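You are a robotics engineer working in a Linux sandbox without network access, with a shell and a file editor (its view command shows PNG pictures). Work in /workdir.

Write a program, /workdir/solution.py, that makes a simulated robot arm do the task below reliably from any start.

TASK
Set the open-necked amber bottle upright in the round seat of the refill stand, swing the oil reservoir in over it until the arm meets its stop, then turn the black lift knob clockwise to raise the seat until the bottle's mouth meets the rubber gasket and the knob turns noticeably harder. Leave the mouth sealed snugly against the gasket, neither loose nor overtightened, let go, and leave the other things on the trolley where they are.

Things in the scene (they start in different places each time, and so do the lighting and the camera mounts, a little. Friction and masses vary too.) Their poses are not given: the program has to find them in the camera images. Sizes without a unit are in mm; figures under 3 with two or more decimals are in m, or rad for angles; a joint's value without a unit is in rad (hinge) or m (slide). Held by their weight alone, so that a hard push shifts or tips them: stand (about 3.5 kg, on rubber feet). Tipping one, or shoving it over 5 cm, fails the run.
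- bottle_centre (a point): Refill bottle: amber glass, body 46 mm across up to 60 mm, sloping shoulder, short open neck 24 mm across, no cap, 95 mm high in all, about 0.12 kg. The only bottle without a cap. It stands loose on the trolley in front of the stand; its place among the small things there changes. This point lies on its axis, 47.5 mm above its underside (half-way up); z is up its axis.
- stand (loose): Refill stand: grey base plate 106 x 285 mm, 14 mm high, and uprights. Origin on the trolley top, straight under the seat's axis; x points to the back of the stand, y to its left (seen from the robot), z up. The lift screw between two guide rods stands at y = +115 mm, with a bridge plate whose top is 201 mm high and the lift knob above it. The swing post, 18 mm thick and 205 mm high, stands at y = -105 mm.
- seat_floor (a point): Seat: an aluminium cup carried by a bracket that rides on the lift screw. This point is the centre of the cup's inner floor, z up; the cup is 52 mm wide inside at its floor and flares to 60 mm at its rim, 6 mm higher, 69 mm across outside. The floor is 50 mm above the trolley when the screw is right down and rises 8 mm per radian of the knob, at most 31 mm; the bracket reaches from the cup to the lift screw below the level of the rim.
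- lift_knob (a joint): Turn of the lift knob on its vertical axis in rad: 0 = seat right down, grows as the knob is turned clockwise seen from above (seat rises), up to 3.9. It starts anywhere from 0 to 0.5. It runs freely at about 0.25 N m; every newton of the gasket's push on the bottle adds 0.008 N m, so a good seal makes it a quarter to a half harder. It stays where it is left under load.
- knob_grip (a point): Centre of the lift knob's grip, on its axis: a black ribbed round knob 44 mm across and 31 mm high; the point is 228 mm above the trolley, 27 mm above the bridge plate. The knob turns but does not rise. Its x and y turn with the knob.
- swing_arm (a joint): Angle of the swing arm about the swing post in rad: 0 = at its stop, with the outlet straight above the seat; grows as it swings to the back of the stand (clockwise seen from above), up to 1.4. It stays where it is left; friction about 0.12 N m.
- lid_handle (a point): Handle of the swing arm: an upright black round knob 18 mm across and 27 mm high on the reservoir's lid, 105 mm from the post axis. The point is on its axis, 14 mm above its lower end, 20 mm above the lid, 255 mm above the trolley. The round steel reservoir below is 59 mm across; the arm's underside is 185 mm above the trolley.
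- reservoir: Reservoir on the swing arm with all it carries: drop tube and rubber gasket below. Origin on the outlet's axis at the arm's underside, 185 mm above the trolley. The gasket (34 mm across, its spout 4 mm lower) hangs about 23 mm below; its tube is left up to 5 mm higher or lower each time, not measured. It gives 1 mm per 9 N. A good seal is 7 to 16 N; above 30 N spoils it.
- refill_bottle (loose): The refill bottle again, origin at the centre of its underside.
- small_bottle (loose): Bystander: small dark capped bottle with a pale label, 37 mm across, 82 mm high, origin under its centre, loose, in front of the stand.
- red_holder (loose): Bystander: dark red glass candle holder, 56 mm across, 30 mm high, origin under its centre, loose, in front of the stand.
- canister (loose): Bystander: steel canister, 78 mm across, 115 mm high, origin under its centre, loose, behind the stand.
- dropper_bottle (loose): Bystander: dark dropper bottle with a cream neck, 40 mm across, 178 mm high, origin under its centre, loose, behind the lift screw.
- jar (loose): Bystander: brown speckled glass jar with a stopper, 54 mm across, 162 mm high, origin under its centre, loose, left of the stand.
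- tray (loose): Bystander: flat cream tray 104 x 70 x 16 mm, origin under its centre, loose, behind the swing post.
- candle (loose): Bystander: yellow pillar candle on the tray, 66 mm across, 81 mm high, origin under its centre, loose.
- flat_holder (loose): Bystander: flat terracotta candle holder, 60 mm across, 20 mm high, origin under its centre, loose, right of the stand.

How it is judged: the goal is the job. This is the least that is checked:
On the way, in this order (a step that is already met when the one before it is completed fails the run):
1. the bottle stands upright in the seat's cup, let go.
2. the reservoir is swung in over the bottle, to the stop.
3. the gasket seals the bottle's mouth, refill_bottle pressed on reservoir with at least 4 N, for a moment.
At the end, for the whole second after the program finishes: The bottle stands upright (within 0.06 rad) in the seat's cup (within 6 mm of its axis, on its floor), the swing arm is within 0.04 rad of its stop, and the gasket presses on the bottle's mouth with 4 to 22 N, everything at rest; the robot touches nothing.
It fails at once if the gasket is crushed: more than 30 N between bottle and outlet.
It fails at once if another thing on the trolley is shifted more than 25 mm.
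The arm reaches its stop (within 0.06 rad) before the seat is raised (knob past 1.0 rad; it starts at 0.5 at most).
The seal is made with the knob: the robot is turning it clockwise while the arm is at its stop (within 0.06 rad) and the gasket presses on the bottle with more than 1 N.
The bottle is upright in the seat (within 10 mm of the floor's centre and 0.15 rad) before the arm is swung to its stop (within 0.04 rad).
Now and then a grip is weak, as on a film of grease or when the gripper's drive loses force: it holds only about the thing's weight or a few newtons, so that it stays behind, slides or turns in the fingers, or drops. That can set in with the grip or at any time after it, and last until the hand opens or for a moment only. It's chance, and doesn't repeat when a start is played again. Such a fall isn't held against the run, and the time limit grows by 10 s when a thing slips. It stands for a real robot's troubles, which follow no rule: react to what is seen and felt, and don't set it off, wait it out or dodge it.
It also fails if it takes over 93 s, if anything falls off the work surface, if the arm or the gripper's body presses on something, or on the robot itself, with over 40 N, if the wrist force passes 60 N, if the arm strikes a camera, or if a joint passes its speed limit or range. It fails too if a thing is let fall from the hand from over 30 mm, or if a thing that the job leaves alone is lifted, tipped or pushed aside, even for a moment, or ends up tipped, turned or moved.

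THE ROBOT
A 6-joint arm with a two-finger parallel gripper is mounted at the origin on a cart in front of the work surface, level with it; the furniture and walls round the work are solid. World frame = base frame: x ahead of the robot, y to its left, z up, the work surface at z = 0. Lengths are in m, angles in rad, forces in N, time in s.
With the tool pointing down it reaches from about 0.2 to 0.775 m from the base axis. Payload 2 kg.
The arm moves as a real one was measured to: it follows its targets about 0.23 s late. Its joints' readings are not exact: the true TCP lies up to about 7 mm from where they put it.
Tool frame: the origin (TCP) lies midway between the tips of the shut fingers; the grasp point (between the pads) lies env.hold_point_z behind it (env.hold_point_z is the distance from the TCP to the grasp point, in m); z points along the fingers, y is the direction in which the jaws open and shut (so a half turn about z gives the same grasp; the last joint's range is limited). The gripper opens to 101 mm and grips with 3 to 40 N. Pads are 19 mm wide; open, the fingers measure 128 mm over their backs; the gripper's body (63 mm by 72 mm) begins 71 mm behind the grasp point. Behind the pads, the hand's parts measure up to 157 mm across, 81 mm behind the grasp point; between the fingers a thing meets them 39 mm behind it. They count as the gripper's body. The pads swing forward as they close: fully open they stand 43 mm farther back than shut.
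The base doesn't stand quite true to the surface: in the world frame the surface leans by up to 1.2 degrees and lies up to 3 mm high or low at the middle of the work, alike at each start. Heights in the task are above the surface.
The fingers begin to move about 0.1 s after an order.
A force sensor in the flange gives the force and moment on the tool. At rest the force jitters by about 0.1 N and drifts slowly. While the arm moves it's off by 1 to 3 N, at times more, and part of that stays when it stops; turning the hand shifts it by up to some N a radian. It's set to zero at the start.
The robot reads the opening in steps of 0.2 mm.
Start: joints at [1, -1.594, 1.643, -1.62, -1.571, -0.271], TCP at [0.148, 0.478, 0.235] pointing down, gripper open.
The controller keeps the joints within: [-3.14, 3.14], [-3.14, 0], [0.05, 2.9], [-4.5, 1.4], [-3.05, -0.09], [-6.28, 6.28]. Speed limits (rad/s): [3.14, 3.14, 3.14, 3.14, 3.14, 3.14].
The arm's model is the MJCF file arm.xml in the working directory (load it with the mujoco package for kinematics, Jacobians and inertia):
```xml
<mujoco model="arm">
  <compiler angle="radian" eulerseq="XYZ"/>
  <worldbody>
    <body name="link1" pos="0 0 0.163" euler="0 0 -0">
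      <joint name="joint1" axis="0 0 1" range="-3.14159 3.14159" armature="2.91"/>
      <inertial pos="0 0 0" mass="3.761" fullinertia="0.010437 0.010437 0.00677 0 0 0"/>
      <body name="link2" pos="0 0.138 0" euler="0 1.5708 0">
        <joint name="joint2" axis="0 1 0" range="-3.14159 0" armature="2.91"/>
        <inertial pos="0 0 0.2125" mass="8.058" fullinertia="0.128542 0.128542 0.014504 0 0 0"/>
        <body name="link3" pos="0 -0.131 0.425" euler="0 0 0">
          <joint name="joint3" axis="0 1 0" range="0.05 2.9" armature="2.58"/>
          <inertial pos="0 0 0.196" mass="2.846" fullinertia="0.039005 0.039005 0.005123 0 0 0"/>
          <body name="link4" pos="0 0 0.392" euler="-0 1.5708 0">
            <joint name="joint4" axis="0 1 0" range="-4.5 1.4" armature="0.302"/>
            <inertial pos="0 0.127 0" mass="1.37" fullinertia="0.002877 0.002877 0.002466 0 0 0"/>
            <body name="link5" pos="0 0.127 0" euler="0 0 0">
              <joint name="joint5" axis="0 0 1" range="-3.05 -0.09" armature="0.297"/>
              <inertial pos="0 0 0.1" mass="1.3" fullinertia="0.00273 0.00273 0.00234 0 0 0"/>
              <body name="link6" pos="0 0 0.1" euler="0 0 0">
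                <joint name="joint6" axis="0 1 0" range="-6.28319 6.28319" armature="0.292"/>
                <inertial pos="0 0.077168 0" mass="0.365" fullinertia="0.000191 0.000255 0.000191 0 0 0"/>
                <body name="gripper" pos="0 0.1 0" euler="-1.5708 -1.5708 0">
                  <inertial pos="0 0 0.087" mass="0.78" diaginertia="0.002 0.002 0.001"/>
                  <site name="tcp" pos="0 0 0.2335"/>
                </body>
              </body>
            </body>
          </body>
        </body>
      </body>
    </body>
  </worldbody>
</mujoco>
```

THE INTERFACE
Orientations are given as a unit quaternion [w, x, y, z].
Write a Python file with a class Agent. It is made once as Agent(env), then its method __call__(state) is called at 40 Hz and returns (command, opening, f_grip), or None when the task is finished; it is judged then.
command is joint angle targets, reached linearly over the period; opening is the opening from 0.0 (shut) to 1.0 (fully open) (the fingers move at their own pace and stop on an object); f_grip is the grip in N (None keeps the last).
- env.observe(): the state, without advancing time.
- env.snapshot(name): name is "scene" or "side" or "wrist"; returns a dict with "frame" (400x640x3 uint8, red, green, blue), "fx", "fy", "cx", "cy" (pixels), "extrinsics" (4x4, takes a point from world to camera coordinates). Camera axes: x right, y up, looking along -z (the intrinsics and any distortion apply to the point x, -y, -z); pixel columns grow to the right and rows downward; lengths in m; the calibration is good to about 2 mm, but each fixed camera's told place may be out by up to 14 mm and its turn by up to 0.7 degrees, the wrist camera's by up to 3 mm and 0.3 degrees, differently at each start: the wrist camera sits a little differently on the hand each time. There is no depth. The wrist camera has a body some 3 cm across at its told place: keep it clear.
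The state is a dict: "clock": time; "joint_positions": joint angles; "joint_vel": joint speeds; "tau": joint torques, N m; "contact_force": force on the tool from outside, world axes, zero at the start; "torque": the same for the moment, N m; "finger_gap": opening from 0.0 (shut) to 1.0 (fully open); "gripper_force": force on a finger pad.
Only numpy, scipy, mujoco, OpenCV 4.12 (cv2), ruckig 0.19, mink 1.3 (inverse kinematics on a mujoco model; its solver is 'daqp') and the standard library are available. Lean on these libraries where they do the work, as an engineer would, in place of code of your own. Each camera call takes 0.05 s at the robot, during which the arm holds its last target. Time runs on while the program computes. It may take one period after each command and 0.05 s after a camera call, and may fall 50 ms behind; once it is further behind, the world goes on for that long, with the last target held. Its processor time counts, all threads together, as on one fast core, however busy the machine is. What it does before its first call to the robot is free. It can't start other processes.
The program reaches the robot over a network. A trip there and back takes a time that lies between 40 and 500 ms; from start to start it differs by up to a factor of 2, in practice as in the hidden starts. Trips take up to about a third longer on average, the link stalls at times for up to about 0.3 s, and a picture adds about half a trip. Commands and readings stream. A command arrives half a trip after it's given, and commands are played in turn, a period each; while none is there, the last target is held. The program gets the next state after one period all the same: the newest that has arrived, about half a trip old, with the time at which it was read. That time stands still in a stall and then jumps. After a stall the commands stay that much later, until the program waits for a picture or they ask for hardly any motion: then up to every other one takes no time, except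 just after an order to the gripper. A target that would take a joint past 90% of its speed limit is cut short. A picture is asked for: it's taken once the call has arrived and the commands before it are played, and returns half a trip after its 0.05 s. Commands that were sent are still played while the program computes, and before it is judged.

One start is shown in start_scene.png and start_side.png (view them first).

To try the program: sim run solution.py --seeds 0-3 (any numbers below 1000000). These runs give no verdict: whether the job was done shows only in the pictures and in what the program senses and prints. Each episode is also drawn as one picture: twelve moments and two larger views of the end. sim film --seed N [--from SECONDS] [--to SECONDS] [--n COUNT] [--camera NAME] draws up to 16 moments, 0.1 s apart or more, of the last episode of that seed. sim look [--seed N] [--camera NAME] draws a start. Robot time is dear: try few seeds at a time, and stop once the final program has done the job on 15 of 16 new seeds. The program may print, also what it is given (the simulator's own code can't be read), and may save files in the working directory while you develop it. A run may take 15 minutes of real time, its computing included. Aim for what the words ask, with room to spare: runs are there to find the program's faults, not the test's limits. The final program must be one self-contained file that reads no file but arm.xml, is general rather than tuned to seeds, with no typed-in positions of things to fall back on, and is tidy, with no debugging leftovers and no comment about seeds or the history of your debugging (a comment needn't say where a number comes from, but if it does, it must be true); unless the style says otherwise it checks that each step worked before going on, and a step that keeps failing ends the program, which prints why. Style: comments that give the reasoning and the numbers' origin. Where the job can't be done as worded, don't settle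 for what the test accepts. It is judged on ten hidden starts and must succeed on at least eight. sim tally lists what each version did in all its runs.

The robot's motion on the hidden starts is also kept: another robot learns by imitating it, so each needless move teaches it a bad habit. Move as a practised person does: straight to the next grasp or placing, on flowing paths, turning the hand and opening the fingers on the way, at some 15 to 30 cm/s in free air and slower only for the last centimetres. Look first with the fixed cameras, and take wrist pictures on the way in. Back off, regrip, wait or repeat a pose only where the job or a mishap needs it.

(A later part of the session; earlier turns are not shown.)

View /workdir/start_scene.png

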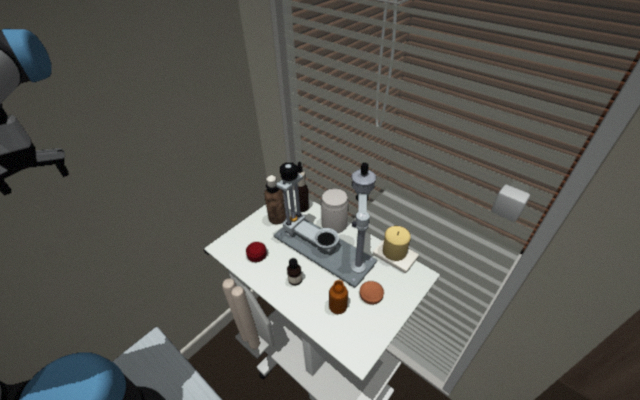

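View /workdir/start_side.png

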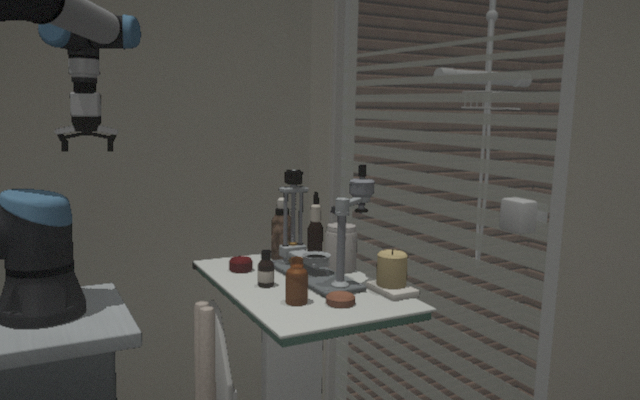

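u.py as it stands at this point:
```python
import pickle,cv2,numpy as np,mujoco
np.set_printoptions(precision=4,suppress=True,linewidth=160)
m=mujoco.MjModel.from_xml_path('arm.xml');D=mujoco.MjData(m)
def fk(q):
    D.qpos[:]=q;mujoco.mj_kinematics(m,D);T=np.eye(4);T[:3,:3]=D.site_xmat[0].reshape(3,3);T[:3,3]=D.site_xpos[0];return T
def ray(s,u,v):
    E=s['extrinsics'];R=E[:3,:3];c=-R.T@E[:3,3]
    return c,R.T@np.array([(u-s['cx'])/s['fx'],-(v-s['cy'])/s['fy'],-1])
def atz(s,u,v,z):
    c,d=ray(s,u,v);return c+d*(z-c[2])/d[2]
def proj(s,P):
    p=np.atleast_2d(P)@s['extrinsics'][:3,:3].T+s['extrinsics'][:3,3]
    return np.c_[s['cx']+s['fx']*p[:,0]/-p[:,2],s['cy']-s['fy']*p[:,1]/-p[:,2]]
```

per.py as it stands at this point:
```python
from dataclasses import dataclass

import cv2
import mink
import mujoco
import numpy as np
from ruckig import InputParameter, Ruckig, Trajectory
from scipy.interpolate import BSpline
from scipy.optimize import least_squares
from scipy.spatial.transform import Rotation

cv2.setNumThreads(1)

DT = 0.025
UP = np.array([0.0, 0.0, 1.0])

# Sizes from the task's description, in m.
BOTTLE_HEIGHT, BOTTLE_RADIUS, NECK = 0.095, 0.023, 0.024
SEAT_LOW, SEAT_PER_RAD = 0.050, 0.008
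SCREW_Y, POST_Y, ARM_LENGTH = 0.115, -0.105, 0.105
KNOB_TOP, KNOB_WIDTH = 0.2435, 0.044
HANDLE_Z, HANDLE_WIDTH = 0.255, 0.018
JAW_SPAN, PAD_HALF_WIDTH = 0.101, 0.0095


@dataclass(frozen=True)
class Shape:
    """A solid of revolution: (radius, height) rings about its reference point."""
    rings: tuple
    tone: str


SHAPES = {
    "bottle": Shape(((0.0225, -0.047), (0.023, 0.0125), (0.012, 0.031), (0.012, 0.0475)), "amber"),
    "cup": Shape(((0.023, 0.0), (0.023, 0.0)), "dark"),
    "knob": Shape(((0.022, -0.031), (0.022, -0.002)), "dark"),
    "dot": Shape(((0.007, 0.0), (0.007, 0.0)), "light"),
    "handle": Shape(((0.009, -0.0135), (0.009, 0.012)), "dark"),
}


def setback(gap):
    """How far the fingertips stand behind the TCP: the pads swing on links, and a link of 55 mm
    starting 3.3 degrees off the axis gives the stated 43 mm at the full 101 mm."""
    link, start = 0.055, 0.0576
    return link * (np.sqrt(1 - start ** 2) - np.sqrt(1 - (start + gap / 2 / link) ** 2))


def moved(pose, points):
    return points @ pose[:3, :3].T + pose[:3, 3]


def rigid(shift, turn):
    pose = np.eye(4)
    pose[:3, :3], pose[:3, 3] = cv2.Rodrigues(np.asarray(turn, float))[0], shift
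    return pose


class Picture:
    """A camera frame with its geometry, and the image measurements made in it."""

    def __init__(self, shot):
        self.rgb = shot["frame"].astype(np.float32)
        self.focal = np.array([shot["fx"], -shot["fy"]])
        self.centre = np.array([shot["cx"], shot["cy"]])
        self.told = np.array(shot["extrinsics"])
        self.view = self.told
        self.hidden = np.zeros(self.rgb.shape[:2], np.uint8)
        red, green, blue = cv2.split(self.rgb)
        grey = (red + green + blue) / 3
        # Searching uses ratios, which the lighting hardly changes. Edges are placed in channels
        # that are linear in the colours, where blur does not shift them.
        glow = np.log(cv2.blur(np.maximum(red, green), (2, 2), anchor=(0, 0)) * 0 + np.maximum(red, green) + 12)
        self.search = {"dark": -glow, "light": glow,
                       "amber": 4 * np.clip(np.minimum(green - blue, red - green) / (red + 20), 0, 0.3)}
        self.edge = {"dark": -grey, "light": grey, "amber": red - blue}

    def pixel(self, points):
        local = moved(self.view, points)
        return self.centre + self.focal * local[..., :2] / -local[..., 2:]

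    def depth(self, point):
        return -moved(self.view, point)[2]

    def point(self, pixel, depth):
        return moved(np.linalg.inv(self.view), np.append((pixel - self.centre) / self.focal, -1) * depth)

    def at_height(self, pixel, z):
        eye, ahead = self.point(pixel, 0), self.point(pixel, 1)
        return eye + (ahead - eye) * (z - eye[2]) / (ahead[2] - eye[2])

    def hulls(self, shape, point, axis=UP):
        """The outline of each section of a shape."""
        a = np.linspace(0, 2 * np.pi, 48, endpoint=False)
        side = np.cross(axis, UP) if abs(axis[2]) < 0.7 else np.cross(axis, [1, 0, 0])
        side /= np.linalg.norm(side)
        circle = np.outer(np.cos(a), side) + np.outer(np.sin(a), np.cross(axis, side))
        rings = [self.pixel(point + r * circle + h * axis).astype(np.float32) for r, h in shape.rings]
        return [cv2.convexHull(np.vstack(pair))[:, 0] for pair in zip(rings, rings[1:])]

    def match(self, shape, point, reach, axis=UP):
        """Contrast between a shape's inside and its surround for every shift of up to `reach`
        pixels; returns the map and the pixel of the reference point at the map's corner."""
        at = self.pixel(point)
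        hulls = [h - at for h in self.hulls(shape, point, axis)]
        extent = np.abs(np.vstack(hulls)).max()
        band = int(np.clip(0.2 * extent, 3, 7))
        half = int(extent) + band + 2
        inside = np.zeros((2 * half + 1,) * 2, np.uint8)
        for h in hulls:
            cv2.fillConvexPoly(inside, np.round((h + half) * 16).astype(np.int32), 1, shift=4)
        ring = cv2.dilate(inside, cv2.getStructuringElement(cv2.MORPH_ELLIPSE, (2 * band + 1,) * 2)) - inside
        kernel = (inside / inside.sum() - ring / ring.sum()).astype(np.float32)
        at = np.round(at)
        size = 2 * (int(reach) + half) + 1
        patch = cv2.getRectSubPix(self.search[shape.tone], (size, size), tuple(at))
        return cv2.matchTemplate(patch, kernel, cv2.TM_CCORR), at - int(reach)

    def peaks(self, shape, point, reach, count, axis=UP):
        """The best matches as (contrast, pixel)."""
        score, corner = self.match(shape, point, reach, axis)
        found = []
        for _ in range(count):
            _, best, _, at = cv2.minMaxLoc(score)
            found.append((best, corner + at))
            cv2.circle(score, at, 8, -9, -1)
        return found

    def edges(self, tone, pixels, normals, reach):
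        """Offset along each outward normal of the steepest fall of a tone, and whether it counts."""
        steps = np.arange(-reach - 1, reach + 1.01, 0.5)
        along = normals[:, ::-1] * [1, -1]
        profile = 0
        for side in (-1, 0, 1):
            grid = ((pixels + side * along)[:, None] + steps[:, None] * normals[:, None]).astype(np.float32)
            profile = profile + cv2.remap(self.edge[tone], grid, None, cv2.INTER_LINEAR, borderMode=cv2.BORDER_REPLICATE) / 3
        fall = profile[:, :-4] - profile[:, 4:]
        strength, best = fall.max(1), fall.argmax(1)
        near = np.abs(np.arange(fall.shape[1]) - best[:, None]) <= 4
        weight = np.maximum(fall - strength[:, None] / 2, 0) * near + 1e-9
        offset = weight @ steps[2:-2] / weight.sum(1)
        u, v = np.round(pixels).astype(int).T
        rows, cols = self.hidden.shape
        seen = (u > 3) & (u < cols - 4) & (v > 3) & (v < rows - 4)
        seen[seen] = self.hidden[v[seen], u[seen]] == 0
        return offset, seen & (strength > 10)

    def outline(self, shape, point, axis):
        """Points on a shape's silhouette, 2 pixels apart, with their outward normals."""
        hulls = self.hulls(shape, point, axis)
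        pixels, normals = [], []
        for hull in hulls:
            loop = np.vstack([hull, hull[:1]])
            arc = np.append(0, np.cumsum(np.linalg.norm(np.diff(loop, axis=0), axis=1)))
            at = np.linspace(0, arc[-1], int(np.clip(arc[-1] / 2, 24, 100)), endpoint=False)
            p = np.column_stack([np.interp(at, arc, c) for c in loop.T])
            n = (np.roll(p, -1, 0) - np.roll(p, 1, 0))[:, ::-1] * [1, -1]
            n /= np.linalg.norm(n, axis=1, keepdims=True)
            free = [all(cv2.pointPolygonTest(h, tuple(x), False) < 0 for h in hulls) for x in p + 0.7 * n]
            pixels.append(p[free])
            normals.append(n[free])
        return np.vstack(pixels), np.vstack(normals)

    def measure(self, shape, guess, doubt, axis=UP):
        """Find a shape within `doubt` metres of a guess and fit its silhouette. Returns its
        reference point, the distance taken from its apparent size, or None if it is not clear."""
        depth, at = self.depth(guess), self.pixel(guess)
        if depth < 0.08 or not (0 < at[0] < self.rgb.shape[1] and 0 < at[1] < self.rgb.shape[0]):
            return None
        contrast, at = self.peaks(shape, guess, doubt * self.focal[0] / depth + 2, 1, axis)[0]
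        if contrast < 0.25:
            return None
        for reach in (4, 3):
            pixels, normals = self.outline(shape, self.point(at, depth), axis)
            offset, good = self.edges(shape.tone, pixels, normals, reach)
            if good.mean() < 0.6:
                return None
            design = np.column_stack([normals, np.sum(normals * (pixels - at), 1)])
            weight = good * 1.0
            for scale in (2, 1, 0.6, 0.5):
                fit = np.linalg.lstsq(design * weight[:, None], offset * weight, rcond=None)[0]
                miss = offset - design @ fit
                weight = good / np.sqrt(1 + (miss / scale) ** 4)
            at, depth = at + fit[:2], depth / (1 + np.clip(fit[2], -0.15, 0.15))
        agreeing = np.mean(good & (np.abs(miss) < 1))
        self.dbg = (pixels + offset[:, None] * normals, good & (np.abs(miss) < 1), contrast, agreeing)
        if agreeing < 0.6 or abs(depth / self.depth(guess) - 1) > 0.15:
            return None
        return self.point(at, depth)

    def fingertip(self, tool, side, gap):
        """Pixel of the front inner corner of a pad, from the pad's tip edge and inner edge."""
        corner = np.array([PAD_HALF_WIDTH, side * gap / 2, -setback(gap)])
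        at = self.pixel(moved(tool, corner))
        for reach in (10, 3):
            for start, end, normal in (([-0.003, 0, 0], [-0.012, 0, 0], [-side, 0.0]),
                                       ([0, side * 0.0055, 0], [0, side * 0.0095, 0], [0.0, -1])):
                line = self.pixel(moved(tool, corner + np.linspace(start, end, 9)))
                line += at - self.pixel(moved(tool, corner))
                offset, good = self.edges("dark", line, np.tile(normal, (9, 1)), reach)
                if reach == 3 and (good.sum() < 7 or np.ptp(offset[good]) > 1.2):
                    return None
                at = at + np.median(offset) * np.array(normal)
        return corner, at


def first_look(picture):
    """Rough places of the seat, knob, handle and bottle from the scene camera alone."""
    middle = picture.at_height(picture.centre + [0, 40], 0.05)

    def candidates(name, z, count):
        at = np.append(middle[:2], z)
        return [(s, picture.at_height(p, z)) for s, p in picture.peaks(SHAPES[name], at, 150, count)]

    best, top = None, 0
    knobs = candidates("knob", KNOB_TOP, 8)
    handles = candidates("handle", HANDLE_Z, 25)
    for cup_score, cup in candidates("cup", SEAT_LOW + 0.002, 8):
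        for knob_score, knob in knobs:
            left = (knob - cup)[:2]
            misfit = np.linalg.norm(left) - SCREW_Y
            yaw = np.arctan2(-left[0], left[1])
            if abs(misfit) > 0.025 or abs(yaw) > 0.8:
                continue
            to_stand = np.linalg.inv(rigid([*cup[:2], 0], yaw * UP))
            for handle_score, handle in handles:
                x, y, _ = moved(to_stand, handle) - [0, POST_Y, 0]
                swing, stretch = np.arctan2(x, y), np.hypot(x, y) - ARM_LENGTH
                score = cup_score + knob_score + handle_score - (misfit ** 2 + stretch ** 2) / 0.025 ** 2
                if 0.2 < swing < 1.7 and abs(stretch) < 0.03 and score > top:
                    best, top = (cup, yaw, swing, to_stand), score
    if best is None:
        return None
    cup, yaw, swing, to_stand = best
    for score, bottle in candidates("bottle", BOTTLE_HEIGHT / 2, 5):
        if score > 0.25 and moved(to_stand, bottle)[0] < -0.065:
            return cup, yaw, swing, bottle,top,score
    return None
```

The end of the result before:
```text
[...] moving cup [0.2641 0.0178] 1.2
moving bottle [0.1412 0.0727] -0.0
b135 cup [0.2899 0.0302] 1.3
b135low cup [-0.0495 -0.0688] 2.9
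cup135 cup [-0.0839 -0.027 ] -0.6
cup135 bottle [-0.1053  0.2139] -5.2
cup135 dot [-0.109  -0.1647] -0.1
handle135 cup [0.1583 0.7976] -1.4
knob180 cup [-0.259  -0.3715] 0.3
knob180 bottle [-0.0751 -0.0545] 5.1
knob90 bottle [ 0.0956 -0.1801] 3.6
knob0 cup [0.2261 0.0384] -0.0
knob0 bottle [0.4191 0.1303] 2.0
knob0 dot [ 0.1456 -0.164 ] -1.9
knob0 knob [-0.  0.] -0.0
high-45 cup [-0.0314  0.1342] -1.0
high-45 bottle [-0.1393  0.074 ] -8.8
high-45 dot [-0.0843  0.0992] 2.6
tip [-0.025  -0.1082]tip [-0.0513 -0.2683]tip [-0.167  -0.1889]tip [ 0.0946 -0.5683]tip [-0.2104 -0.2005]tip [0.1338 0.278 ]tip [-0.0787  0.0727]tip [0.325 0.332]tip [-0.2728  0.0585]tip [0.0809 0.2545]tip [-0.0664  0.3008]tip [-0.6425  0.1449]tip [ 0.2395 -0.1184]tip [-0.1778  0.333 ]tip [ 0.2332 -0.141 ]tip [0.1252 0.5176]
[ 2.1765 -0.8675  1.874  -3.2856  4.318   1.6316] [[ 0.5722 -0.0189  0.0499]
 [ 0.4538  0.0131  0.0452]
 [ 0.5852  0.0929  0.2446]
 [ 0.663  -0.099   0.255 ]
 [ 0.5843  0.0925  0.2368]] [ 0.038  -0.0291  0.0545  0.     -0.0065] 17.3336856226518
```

```bash
cd /workdir; python - <<'E'
from u import *
from scipy.optimize import least_squares
from scipy.signal import lsim
P,L=pickle.load(open('data/ex1.pkl','rb'))
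t=np.array([l[0]['clock'] for l in L]);q=np.array([l[0]['joint_positions'] for l in L]);c=np.array([l[1] for l in L])
print(np.round(np.diff(t)[:60],3))
for (a,b) in ((1,107),(108,168),(560,640),(642,720)):
  for j in (0,1,5):
    if np.ptp(c[a:b,j])<.05: continue
    tt=np.arange(b-a)*.025;t0=np.median(t[a+3:b]-tt[3:])
    def r(x):
        f=np.arange(0,tt[-1]+.5,.005);u=np.interp(f-x[0],tt,c[a:b,j])-c[a,j]
        y=lsim(([1],[x[1]*x[2],x[1]+x[2],1]),u,f)[1]+c[a,j];return (np.interp(t[a+3:b]-t0,f,y)-q[a+3:b,j])*1e3
    s=least_squares(r,[.1,.11,.03],bounds=(0.001,1));print(a,j,s.x,s.fun.std())
E
```

```text
[0.383 0.017 0.025 0.033 0.025 0.017 0.025 0.025 0.025 0.025 0.017 0.033 0.033 0.017 0.017 0.    0.058 0.033 0.017 0.033 0.025 0.017 0.033 0.017 0.033 0.025
 0.025 0.017 0.025 0.033 0.017 0.025 0.025 0.033 0.025 0.025 0.025 0.025 0.017 0.033 0.017 0.033 0.017 0.033 0.025 0.017 0.033 0.025 0.025 0.017 0.033 0.025
 0.008 0.042 0.017 0.025 0.033 0.025 0.025 0.025]
1 0 [0.1236 0.0932 0.0932] 0.9213615895395847
1 1 [0.1206 0.0941 0.0941] 0.6540917064683642
1 5 [0.1188 0.0956 0.0956] 1.9752529927486095
108 0 [0.0999 0.1105 0.0666] 0.02286389142734614
108 1 [0.1143 0.1241 0.0387] 0.051059101215941614
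108 5 [0.0974 0.1159 0.0638] 0.04175950356772702
560 5 [0.0334 0.1374 0.1374] 13.006941310866607
Traceback (most recent call last):
  File "<stdin>", line 10, in <module>
ValueError: operands could not be broadcast together with shapes (64,) (75,)
```

```bash
cd /workdir; python - <<'E'
s=open('per.py').read()
s=s.replace('np.log(cv2.blur(np.maximum(red, green), (2, 2), anchor=(0, 0)) * 0 + np.maximum(red, green) + 12)','np.log(np.maximum(red, green) + 12)')
s=s.replace('((0.0225, -0.047), (0.023, 0.0125), (0.012, 0.031), (0.012, 0.0475))','((0.0223, -0.046), (0.0224, 0.0125), (0.012, 0.029), (0.0115, 0.0475))')
s=s.replace('((0.023, 0.0), (0.023, 0.0))','((0.0239, 0.0), (0.0239, 0.0))').replace('((0.007, 0.0), (0.007, 0.0))','((0.0074, 0.0), (0.0074, 0.0))')
s=s.replace('return cup, yaw, swing, bottle,top,score','return cup, yaw, swing, bottle')
s=s.replace('''    def fingertip(''','''    def hide_hand(self, tool, gap):
        """Blank out the fingers, which are as black as the things looked for."""
        y, z = gap / 2, -setback(gap)
        tip = [(0.0095, y, z), (0.0095, y + 0.012, z), (-0.0095, y, z), (0.011, y + 0.022, z - 0.025), (-0.011, y, z - 0.03)]
        link = [(0.016, y + 0.025, z - 0.028), (0.016, y + 0.005, z - 0.028), (-0.011, y, z - 0.03),
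                (-0.011, 0.004, -0.07), (0.016, 0.04, -0.095), (0.016, y + 0.03, z - 0.04)]
        palm = [(0.016, 0.02, -0.075), (0.016, 0, -0.075), (0.016, 0.04, -0.11), (0.016, 0, -0.11)]
        for part in (tip, link, palm):
            for side in (-1, 1):
                corners = self.pixel(moved(tool, np.array(part) * [1, side, 1]))
                cv2.fillConvexPoly(self.hidden, cv2.convexHull(corners.astype(np.int32)), 1)
        self.hidden = cv2.dilate(self.hidden, np.ones((7, 7), np.uint8))
        for channel in self.search.values():
            channel[self.hidden > 0] = channel[:200:4, ::4].mean()

    def fingertip(''')
open('per.py','w').write(s)
E
cat > ctl.py <<'E'


class Scene:
    """Least-squares estimate of the stand, the bottle and the wrist camera's error on the hand,
    from all wrist pictures so far. It is expressed in the frame that the joint readings imply, so
    the slowly varying error of those readings drops out of every reach."""

    ORIGIN, LEAN, YAW, RISE, SWING, BOTTLE, CAMERA = slice(0, 3), slice(3, 5), 5, 6, 7, slice(8, 10), slice(10, 16)

    def __init__(self, cup, yaw, swing, bottle, mount):
        self.mount = mount
        self.prior = np.r_[cup[:2], 0, 0, 0, yaw, 0.002, swing, bottle[:2], np.zeros(6)]
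        self.spread = np.r_[0.03, 0.03, 0.005, 0.012, 0.012, 0.1, 0.0012, 0.3, 0.05, 0.05, [0.002] * 3, [0.003] * 3]
        self.x = self.prior.copy()
        self.sights = []
        self.seen = set()

    def stand(self, x=None):
        x = self.x if x is None else x
        return rigid(x[self.ORIGIN], [*x[self.LEAN], 0]) @ rigid(np.zeros(3), x[self.YAW] * UP)

    def points(self, x=None):
        x = self.x if x is None else x
        stand = self.stand(x)
        foot = np.append(x[self.BOTTLE], 0)
        foot[2] = (stand[:3, 3] - foot) @ stand[:3, 2] / stand[2, 2]
        return {"cup": moved(stand, (SEAT_LOW + x[self.RISE]) * UP),
                "dot": moved(stand, np.array([0, SCREW_Y, KNOB_TOP])),
                "handle": moved(stand, on_arc(x[self.SWING], HANDLE_Z)),
                "bottle": foot + stand[:3, 2] * BOTTLE_HEIGHT / 2}

    def correction(self, x=None):
        error = (self.x if x is None else x)[self.CAMERA]
        return rigid(error[:3], error[3:])

    def solve(self):
        def misfit(x):
            points, correction = self.points(x), self.correction(x)
            local = moved(correction, np.array([
                moved(view, points[what] if isinstance(what, str) else what) for what, view, _, _ in self.sights]))
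            predicted = np.column_stack([local[:, :2] / -local[:, 2:], np.log(-local[:, 2])])
            errors = (predicted - measured) / noise
            # Large errors count linearly, so that one bad sighting cannot drag the rest along.
            errors /= (1 + (errors / 2) ** 2) ** 0.25
            return np.append(errors, (x - self.prior) / self.spread)

        measured, noise = (np.array([s[i] for s in self.sights]) for i in (2, 3))
        self.x = least_squares(misfit, self.x, x_scale=self.spread, method="lm", ftol=1e-3).x

    def add(self, shot, gap, names):
        """Take in a wrist picture; returns it, and the names of the things found in it."""
        picture = Picture(shot)
        tool = np.linalg.inv(self.mount @ picture.told)
        picture.view = self.correction() @ picture.told

        def note(what, pixel, depth, noise):
            self.sights.append((what, picture.told, np.append((pixel - picture.centre) / picture.focal, np.log(depth)), noise))

        for side in (-1, 1):
            tip = picture.fingertip(tool, side, gap)
            if tip is not None:
                note(moved(tool, tip[0]), tip[1], 1, (0.002, 0.002, np.inf))
        picture.hide_hand(tool, gap)
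        found, points = set(), self.points()
        for name in names:
            point = picture.measure(SHAPES[name], points[name], 0.01 if name in self.seen else 0.03)
            if point is not None:
                note(name, picture.pixel(point), picture.depth(point), (0.002, 0.002, SIZE_NOISE[name]))
                found.add(name)
        self.seen |= found
        if self.sights:
            self.solve()
        picture.view = self.correction() @ picture.told
        return picture, found


SIZE_NOISE = {"cup": 0.008, "dot": 0.015, "bottle": 0.025, "handle": 0.04}


def on_arc(swing, z):
    """A point above the reservoir's axis, in the stand's frame."""
    return np.array([ARM_LENGTH * np.sin(swing), POST_Y + ARM_LENGTH * np.cos(swing), z])


class Failure(Exception):
    pass


class Arm:
    """Kinematics. A hand pose is (x, y, z, yaw, tilt about x, tilt about y): the yaw is that of
    the camera's side of the hand, and with no tilt the fingers point straight down."""

    def __init__(self, q):
        self.model = mujoco.MjModel.from_xml_path("arm.xml")
        self.target, self.actual = mink.Configuration(self.model, q), mink.Configuration(self.model, q)
        self.task = mink.FrameTask("tcp", "site", position_cost=1.0, orientation_cost=1.0)

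    def tool(self, q):
        self.actual.update(q)
        return self.actual.get_transform_frame_to_world("tcp", "site").as_matrix()

    def joints(self, pose):
        c, s = np.cos(pose[3]), np.sin(pose[3])
        goal = rigid(pose[:3], [pose[4], pose[5], 0])
        goal[:3, :3] = goal[:3, :3] @ [[c, s, 0], [s, -c, 0], [0, 0, -1]]
        self.task.set_target(mink.SE3.from_matrix(goal))
        for _ in range(2):
            self.target.integrate_inplace(mink.solve_ik(self.target, [self.task], 1.0, "daqp", damping=1e-8, limits=[]), 1.0)
        return self.target.q


def timing(length, speed, accel, start=0.0, end=0.0):
    """Distances along a path, one per period, with limited speed, acceleration and jerk."""
    plan, profile = InputParameter(1), Trajectory(1)
    reachable = np.sqrt(accel * length / 2)
    plan.current_velocity, plan.target_velocity = [min(start, speed, reachable)], [min(end, speed, reachable)]
    plan.target_position = [length]
    plan.max_velocity, plan.max_acceleration, plan.max_jerk = [speed], [accel], [accel * 10]
    Ruckig(1).calculate(plan, profile)
    steps = max(1, int(np.ceil(profile.duration / DT)))
    return [profile.at_time(profile.duration * i / steps)[0][0] for i in range(1, steps + 1)]


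CARRY_YAW = np.radians(100)
NECK_GRIP = 0.079
CLEAR_Z = 0.295


class Agent:
    def __init__(self, env):
        self.env = env
        self.state = env.observe()
        self.arm = Arm(self.state["joint_positions"])
        self.tool = self.arm.tool(self.state["joint_positions"])
        self.yaw = np.arctan2(self.tool[1, 0], self.tool[0, 0])
        self.pose = np.r_[self.tool[:3, 3], self.yaw, 0, 0]
        self.speed = 0.0
        self.jaws, self.grip = JAW_SPAN, 20.0
        self.history = []
        self.scene = None
        self.job = self.work()

    def __call__(self, state):
        self.state = state
        self.tool = self.arm.tool(state["joint_positions"])
        self.yaw += (np.arctan2(self.tool[1, 0], self.tool[0, 0]) - self.yaw + np.pi) % (2 * np.pi) - np.pi
        self.history.append(np.r_[state["contact_force"], state["torque"]])
        try:
            next(self.job)
        except StopIteration:
            return None
        except Failure as why:
            print("Stopped:", why)
            return None
        return self.arm.joints(self.pose), self.jaws / JAW_SPAN, self.grip

    def log(self, *a):
        pass

    # Senses

    @property
    def gap(self):
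        return self.state["finger_gap"] * JAW_SPAN

    def wrench(self, samples):
        return np.mean(self.history[-samples:], axis=0)

    def look(self, *names):
        shot = self.env.snapshot("wrist")
        picture, found = self.scene.add(shot, self.env.observe()["finger_gap"] * JAW_SPAN, names)
        self.log("look", names, found, self.scene.x)
        return picture, found

    # Motions

    def over_stand(self, point, yaw):
        """The hand pose at a point and yaw of the stand's frame, square to the trolley."""
        x = self.scene.x
        return np.r_[moved(self.scene.stand(), np.asarray(point, float)), x[Scene.YAW] + yaw, x[Scene.LEAN]]

    def local(self, point):
        return moved(np.linalg.inv(self.scene.stand()), point[:3])

    def glide(self, *poses, speed=0.25, end=0.0):
        """Move to the last pose on a smooth curve that rounds off the others."""
        control = np.array([self.pose, *poses])
        degree = min(len(control) - 1, 2)
        knots = np.r_[[0] * degree, np.linspace(0, 1, len(control) - degree + 1), [1] * degree]
        curve, u = BSpline(knots, control, degree), np.linspace(0, 1, 300)
        # A radian of turn counts as 0.13 m, which keeps the wrist below 2 rad/s.
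        arc = np.append(0, np.cumsum(np.linalg.norm(np.diff(curve(u), axis=0) * [1, 1, 1, 0.13, 0.2, 0.2], axis=1)))
        start, self.speed = self.speed, end
        for s in timing(max(arc[-1], 1e-4), speed, 0.7, start, end):
            self.pose = curve(np.interp(s, arc, u))
            yield

    def pause(self, seconds):
        for _ in range(round(seconds / DT)):
            yield

    def arrive(self, within):
        """Let the arm, which runs behind its target, catch up."""
        for _ in range(60):
            if np.linalg.norm(self.tool[:3, 3] - self.pose[:3]) < within:
                return
            yield

    def close_on(self, width, force):
        """Close the fingers; True if they come to rest on something of about that width."""
        self.jaws, self.grip = 0.0, force
        gaps, clocks, start = [], [], self.gap
        for _ in range(80):
            yield
            if not clocks or self.state["clock"] > clocks[-1]:
                gaps.append(self.gap)
                clocks.append(self.state["clock"])
            if len(gaps) > 4 and self.gap < start - 0.002 and np.ptp(gaps[-4:]) < 0.0005:
                break
        self.log("closed", self.gap, self.state["gripper_force"])
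        return abs(self.gap - width) < 0.005

    def open_to(self, width):
        """Open the fingers and wait until they are clear of what they held."""
        free = min(self.gap + 0.006, width - 0.001)
        self.jaws = width
        for _ in range(80):
            if self.gap > free:
                return
            yield
        raise Failure("the fingers do not open")

    # The job

    def work(self):
        wrist = self.env.snapshot("wrist")
        mount = np.linalg.inv(wrist["extrinsics"] @ self.tool)
        for _ in range(3):
            rough = first_look(Picture(self.env.snapshot("scene")))
            if rough:
                break
        else:
            raise Failure("the stand and the bottle are not to be seen")
        self.scene = Scene(*rough, mount)
        self.scene.add(wrist, self.gap, ())
        yield from self.pick_bottle()
        yield from self.seat_bottle()
        yield from self.swing_in()
        yield from self.seal()

    def pick_bottle(self):
        def above(z):
            return self.over_stand([*self.local(self.scene.points()["bottle"])[:2], z], CARRY_YAW)

        x, y, _ = self.local(self.scene.points()["bottle"])
        self.jaws = 0.075
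        yield from self.glide(self.over_stand([x, 0.07 + y / 2, 0.27], CARRY_YAW), speed=0.3, end=0.1)
        self.look("cup", "bottle", "dot")
        self.jaws = 0.052
        yield from self.glide(above(0.21), above(0.135), end=0.06)
        _, found = self.look("cup", "bottle")
        if "bottle" not in found:
            raise Failure("no bottle")
        yield from self.glide(above(0.115), above(NECK_GRIP), speed=0.12)
        yield from self.arrive(0.004)
        if not (yield from self.close_on(NECK, 20)):
            raise Failure("missed")

    def seat_bottle(self):
        x, y, _ = self.local(self.pose)
        high = NECK_GRIP + 0.095
        yield from self.glide(self.over_stand([x, y, high], CARRY_YAW), self.over_stand([x + 0.012, 0.55 * y, high], CARRY_YAW),
                              self.over_stand([-0.07, 0.25 * y, high], CARRY_YAW), end=0.1)
        self.look("cup")
        floor = self.local(self.scene.points()["cup"])[2] + NECK_GRIP
        yield from self.glide(self.over_stand([0, 0, high - 0.005], CARRY_YAW), self.over_stand([0, 0, floor + 0.03], CARRY_YAW),
                              self.over_stand([0, 0, floor + 0.004], CARRY_YAW), speed=0.15)
        yield from self.arrive(0.004)
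        rest = self.wrench(6)
        for _ in range(50):
            self.pose = self.pose - np.r_[0.008 * DT * UP, 0, 0, 0]
            yield
            if (self.wrench(2) - rest)[2] > 2.5:
                break
        self.log("down", self.local(self.tool[:3, 3]), floor, self.wrench(2) - rest, self.gap)
        self.pose[2] = self.tool[2, 3]
        yield from self.open_to(0.046)

    def swing_in(self):
        def at(swing, z):
            return self.over_stand(on_arc(swing, z), np.pi / 2 - swing)

        yield from self.glide(self.over_stand([0, 0, 0.2], CARRY_YAW), self.over_stand([0, 0, 0.28], CARRY_YAW), end=0.12)
        self.look("dot")
        swing = self.scene.x[Scene.SWING]
        yield from self.glide(self.over_stand([0.01, -0.005, CLEAR_Z + 0.02], np.radians(80)), at(swing, CLEAR_Z + 0.01), end=0.05)
        _, found = self.look("handle", "dot")
        if "handle" not in found:
            raise Failure("no handle")
        swing = self.scene.x[Scene.SWING]
        self.jaws = 0.04
        yield from self.glide(at(swing, 0.285), at(swing, 0.247), speed=0.12)
        yield from self.arrive(0.004)
        if not (yield from self.close_on(HANDLE_WIDTH, 6)):
            raise Failure("missed handle")
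        for s in timing(swing - 0.04, 1.2, 4):
            self.pose = at(swing - s, 0.247)
            yield
        yield from self.arrive(0.003)
        rest = self.wrench(6)
        swing = 0.04
        while swing > -0.07:
            swing -= 0.07 * DT
            self.pose = at(swing, 0.247)
            yield
            if (self.wrench(2) - rest)[:3] @ self.scene.stand()[:3, 0] > 3:
                break
        self.log("stop", swing, self.local(self.tool[:3, 3]), self.wrench(2) - rest)
        self.pose[:3] = self.tool[:3, 3]
        yield from self.open_to(0.066)

    def seal(self):
        def at(z, turn=0.0):
            return self.over_stand([0, SCREW_Y, z], np.pi / 2 - turn)

        yield from self.glide(self.over_stand([0, 0, CLEAR_Z], np.pi / 2), self.over_stand([0, SCREW_Y / 2, CLEAR_Z], np.pi / 2),
                              self.over_stand([0, SCREW_Y - 0.015, 0.275], np.pi / 2), end=0.05)
        _, found = self.look("dot")
        if "dot" not in found:
            raise Failure("no knob")
        z = 0.209
        yield from self.glide(at(0.265), at(z), speed=0.12)
        yield from self.arrive(0.003)
        if not (yield from self.close_on(KNOB_WIDTH, 35)):
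            raise Failure("missed knob")
        self.log("turn")
        for s in timing(0.8, 1.2, 4, 0, 0.25):
            self.pose = at(z, s)
            yield
        turn, seen = 0.8, []
        while turn < 3.1:
            turn += 0.25 * DT
            self.pose = at(z, turn)
            yield
            seen.append(self.wrench(3)[5])
            if len(seen) > 45 and seen[-1] - np.median(seen[-45:-15]) > 0.045:
                break
        self.log("tight", turn)
        yield from self.pause(0.7)
        yield from self.open_to(0.066)
        yield from self.glide(at(0.27, turn), speed=0.2)
E
cat > tail.py <<'E'


import pickle, time, os
_Agent = Agent
class _Env:
    def __init__(s, env, o): s.env=env; s.o=o
    def observe(s): return s.env.observe()
    def snapshot(s, n):
        d=s.env.snapshot(n); e=dict(d); e['cam']=n; e['state']=s.env.observe(); e['i']=len(s.o.rec); s.o.shots.append(e); return d
class Agent(_Agent):
    def __init__(s, env):
        np.set_printoptions(precision=4, suppress=True, linewidth=200)
        s.rec=[]; s.shots=[]; s.ev=[]
        super().__init__(_Env(env, s))
    def log(s,*a):
        s.ev.append((len(s.rec),a)); print(f"{s.state['clock']:.2f}",*[round(x,4) if isinstance(x,float) else x for x in a])
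    def dump(s):
        pickle.dump(dict(rec=s.rec,shots=s.shots,ev=s.ev,x=s.scene.x if s.scene else None),open(f'data/run_{s.key}.pkl','wb'))
    def __call__(s, st):
        r=super().__call__(st)
        if not s.rec:
            s.key='%05d'%(abs(s.shots[1]['extrinsics'][0,3])*1e7%1e5); print('key',s.key)
        s.rec.append((dict(st),s.pose.copy(),s.jaws,s.tool.copy(),s.yaw))
        if r is None:
            s.env.snapshot('side'); s.dump()
        return r
E
cat per.py ctl.py > solution.py; cat solution.py tail.py > dev.py; sim run dev.py --seeds 0
```

```text
seed 0: ran (26.17 s)
  peaks (forces smoothed over 0.04 s; joint_speed as a share of its limit): {'wrist_N': 11.68, 'joint_speed': 0.45}
  printed:
    key 82055
    2.33 look ('cup', 'bottle', 'dot') {'dot', 'bottle'} [ 0.5723 -0.0219  0.0007  0.0012 -0.0007 -0.1199  0.002   1.2541  0.4529  0.0125  0.0014 -0.0013  0.0017  0.0003 -0.0005  0.0008]
    3.36 look ('cup', 'bottle') {'cup', 'bottle'} [ 0.5718 -0.0188 -0.0003  0.0127 -0.0026 -0.1271  0.0018  1.2541  0.4536  0.0127  0.0015 -0.0014  0.0018  0.0003  0.0001  0.0007]
    4.86 closed 0.0233 18.5496
    5.76 look ('cup',) {'cup'} [ 0.5718 -0.0186 -0.0003  0.0132 -0.0027 -0.1275  0.0018  1.2541  0.4537  0.0128  0.0015 -0.0014  0.0018  0.0003  0.0003  0.0008]
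    7.78 down [ 0.0001 -0.      0.1305] 0.1308 [ 1.0016  0.8535  3.468   0.0921 -0.0119 -0.0139] 0.0233
    8.94 look ('dot',) set() [ 0.5718 -0.0187 -0.0003  0.0132 -0.0027 -0.1274  0.0018  1.2541  0.4536  0.0127  0.0015 -0.0014  0.0018  0.0004  0.0003  0.0008]
    10.23 look ('handle', 'dot') {'dot', 'handle'} [ 0.5716 -0.0185  0.0003  0.0134 -0.001  -0.1213  0.0017  1.1513  0.4536  0.013   0.0015 -0.0014  0.0019  0.0002  0.0008  0.0013]
    11.75 closed 0.0174 9.1303
    14.37 stop -0.0335 [-0.0008  0.0001  0.2477] [ 3.2558 -1.5623  0.2881 -0.5765 -1.1975 -0.0952]
    15.54 look ('dot',) {'dot'} [ 0.5715 -0.0184  0.0003  0.0126 -0.0009 -0.1204  0.0016  1.1538  0.4535  0.013   0.0014 -0.0013  0.002   0.0001  0.0001  0.0007]
    17.13 closed 0.043 33.0132
    17.13 turn
    22.88 tight 1.975
seed 0 drawn, picture: /workdir/pics/film_24_0.png
1 run
```

```bash
cd /workdir; cat > v.py <<'E'
import sys
from u import *
import solution as S
def load(k): return pickle.load(open(f'data/run_{k}.pkl','rb'))
def plot(series,w=1500,h=170,ev=()):
    out=[]
    for name,t,ys in series:
        im=np.full((h,w,3),255,np.uint8);ys=np.array(ys).reshape(len(t),-1);lo,hi=ys.min(),ys.max()+1e-9
        X=lambda a:((a-t[0])/(t[-1]-t[0])*(w-80)+70).astype(int)
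        for g in np.linspace(lo,hi,5):
            y=int(h-8-(g-lo)/(hi-lo)*(h-16));cv2.line(im,(70,y),(w,y),(220,220,220));cv2.putText(im,f'{g:.3f}',(0,y+4),0,.4,(0,0,0))
        for s in np.arange(np.ceil(t[0]),t[-1]): x=int(X(np.array(s)));cv2.line(im,(x,0),(x,h),(220,220,220));cv2.putText(im,f'{s:.0f}',(x,h-2),0,.4,(0,0,0))
        for j in range(ys.shape[1]): cv2.polylines(im,[np.c_[X(t),(h-8-(ys[:,j]-lo)/(hi-lo)*(h-16)).astype(int)]],False,[(0,0,220),(0,150,0),(220,0,0)][j%3],1,cv2.LINE_AA)
        cv2.putText(im,name,(80,14),0,.5,(0,0,0));out.append(im)
    return np.vstack(out)
def sig(k,t0=0,t1=99):
    d=load(k);R=[r for r in d['rec'] if t0<=r[0]['clock']<=t1];t=np.array([r[0]['clock'] for r in R]);g=lambda n:np.array([r[0][n] for r in R])
    p=np.array([r[3][:3,3] for r in R]);v=np.r_[[0]*2,np.linalg.norm(p[4:]-p[:-4],axis=1)/np.maximum(t[4:]-t[:-4],1e-3),[0]*2]
    return plot([('F',t,g('contact_force')),('Mxy',t,g('torque')[:,:2]),('Mz',t,g('torque')[:,2]),('tau6',t,g('tau')[:,5]),('yaw',t,[[r[4],r[1][3]] for r in R]),('speed',t,v),('gap,padforce',t,np.c_[g('finger_gap')*101,g('gripper_force')])])
def pics(k):
    d=load(k);ims=[];mount=np.linalg.inv(d['shots'][0]['extrinsics']@fk(d['shots'][0]['state']['joint_positions']))
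    for s in d['shots'][2:]:
        im=np.ascontiguousarray(s['frame'][:,:,::-1])
        if s['cam']=='wrist':
            sc=S.Scene(np.zeros(3),0,0,np.zeros(3),mount);sc.x=d['x'];p=S.Picture(s);T=np.linalg.inv(mount@p.told);p.view=sc.correction()@p.told
            p.hide_hand(T,s['state']['finger_gap']*.101);cv2.drawContours(im,cv2.findContours(p.hidden,1,2)[0],-1,(255,0,0))
            for n,pt in sc.points().items():
                if p.depth(pt)>.05:
                    for x in p.outline(S.SHAPES[n],pt,S.UP)[0][::2]: cv2.circle(im,tuple(np.round(x).astype(int)),0,(0,255,0))
        cv2.putText(im,f"{s['state']['clock']:.1f}",(5,20),0,.6,(0,0,255));ims.append(im)
    while len(ims)%3: ims.append(ims[0]*0)
    return np.vstack([np.hstack(ims[i:i+3]) for i in range(0,len(ims),3)])
if __name__=='__main__':
    cv2.imwrite('pics/a.png',sig(sys.argv[1],*map(float,sys.argv[2:])));cv2.imwrite('pics/b.png',pics(sys.argv[1]))
E
python v.py 82055
```

View /workdir/pics/a.png

View /workdir/pics/b.png

View /workdir/pics/film_24_0.png

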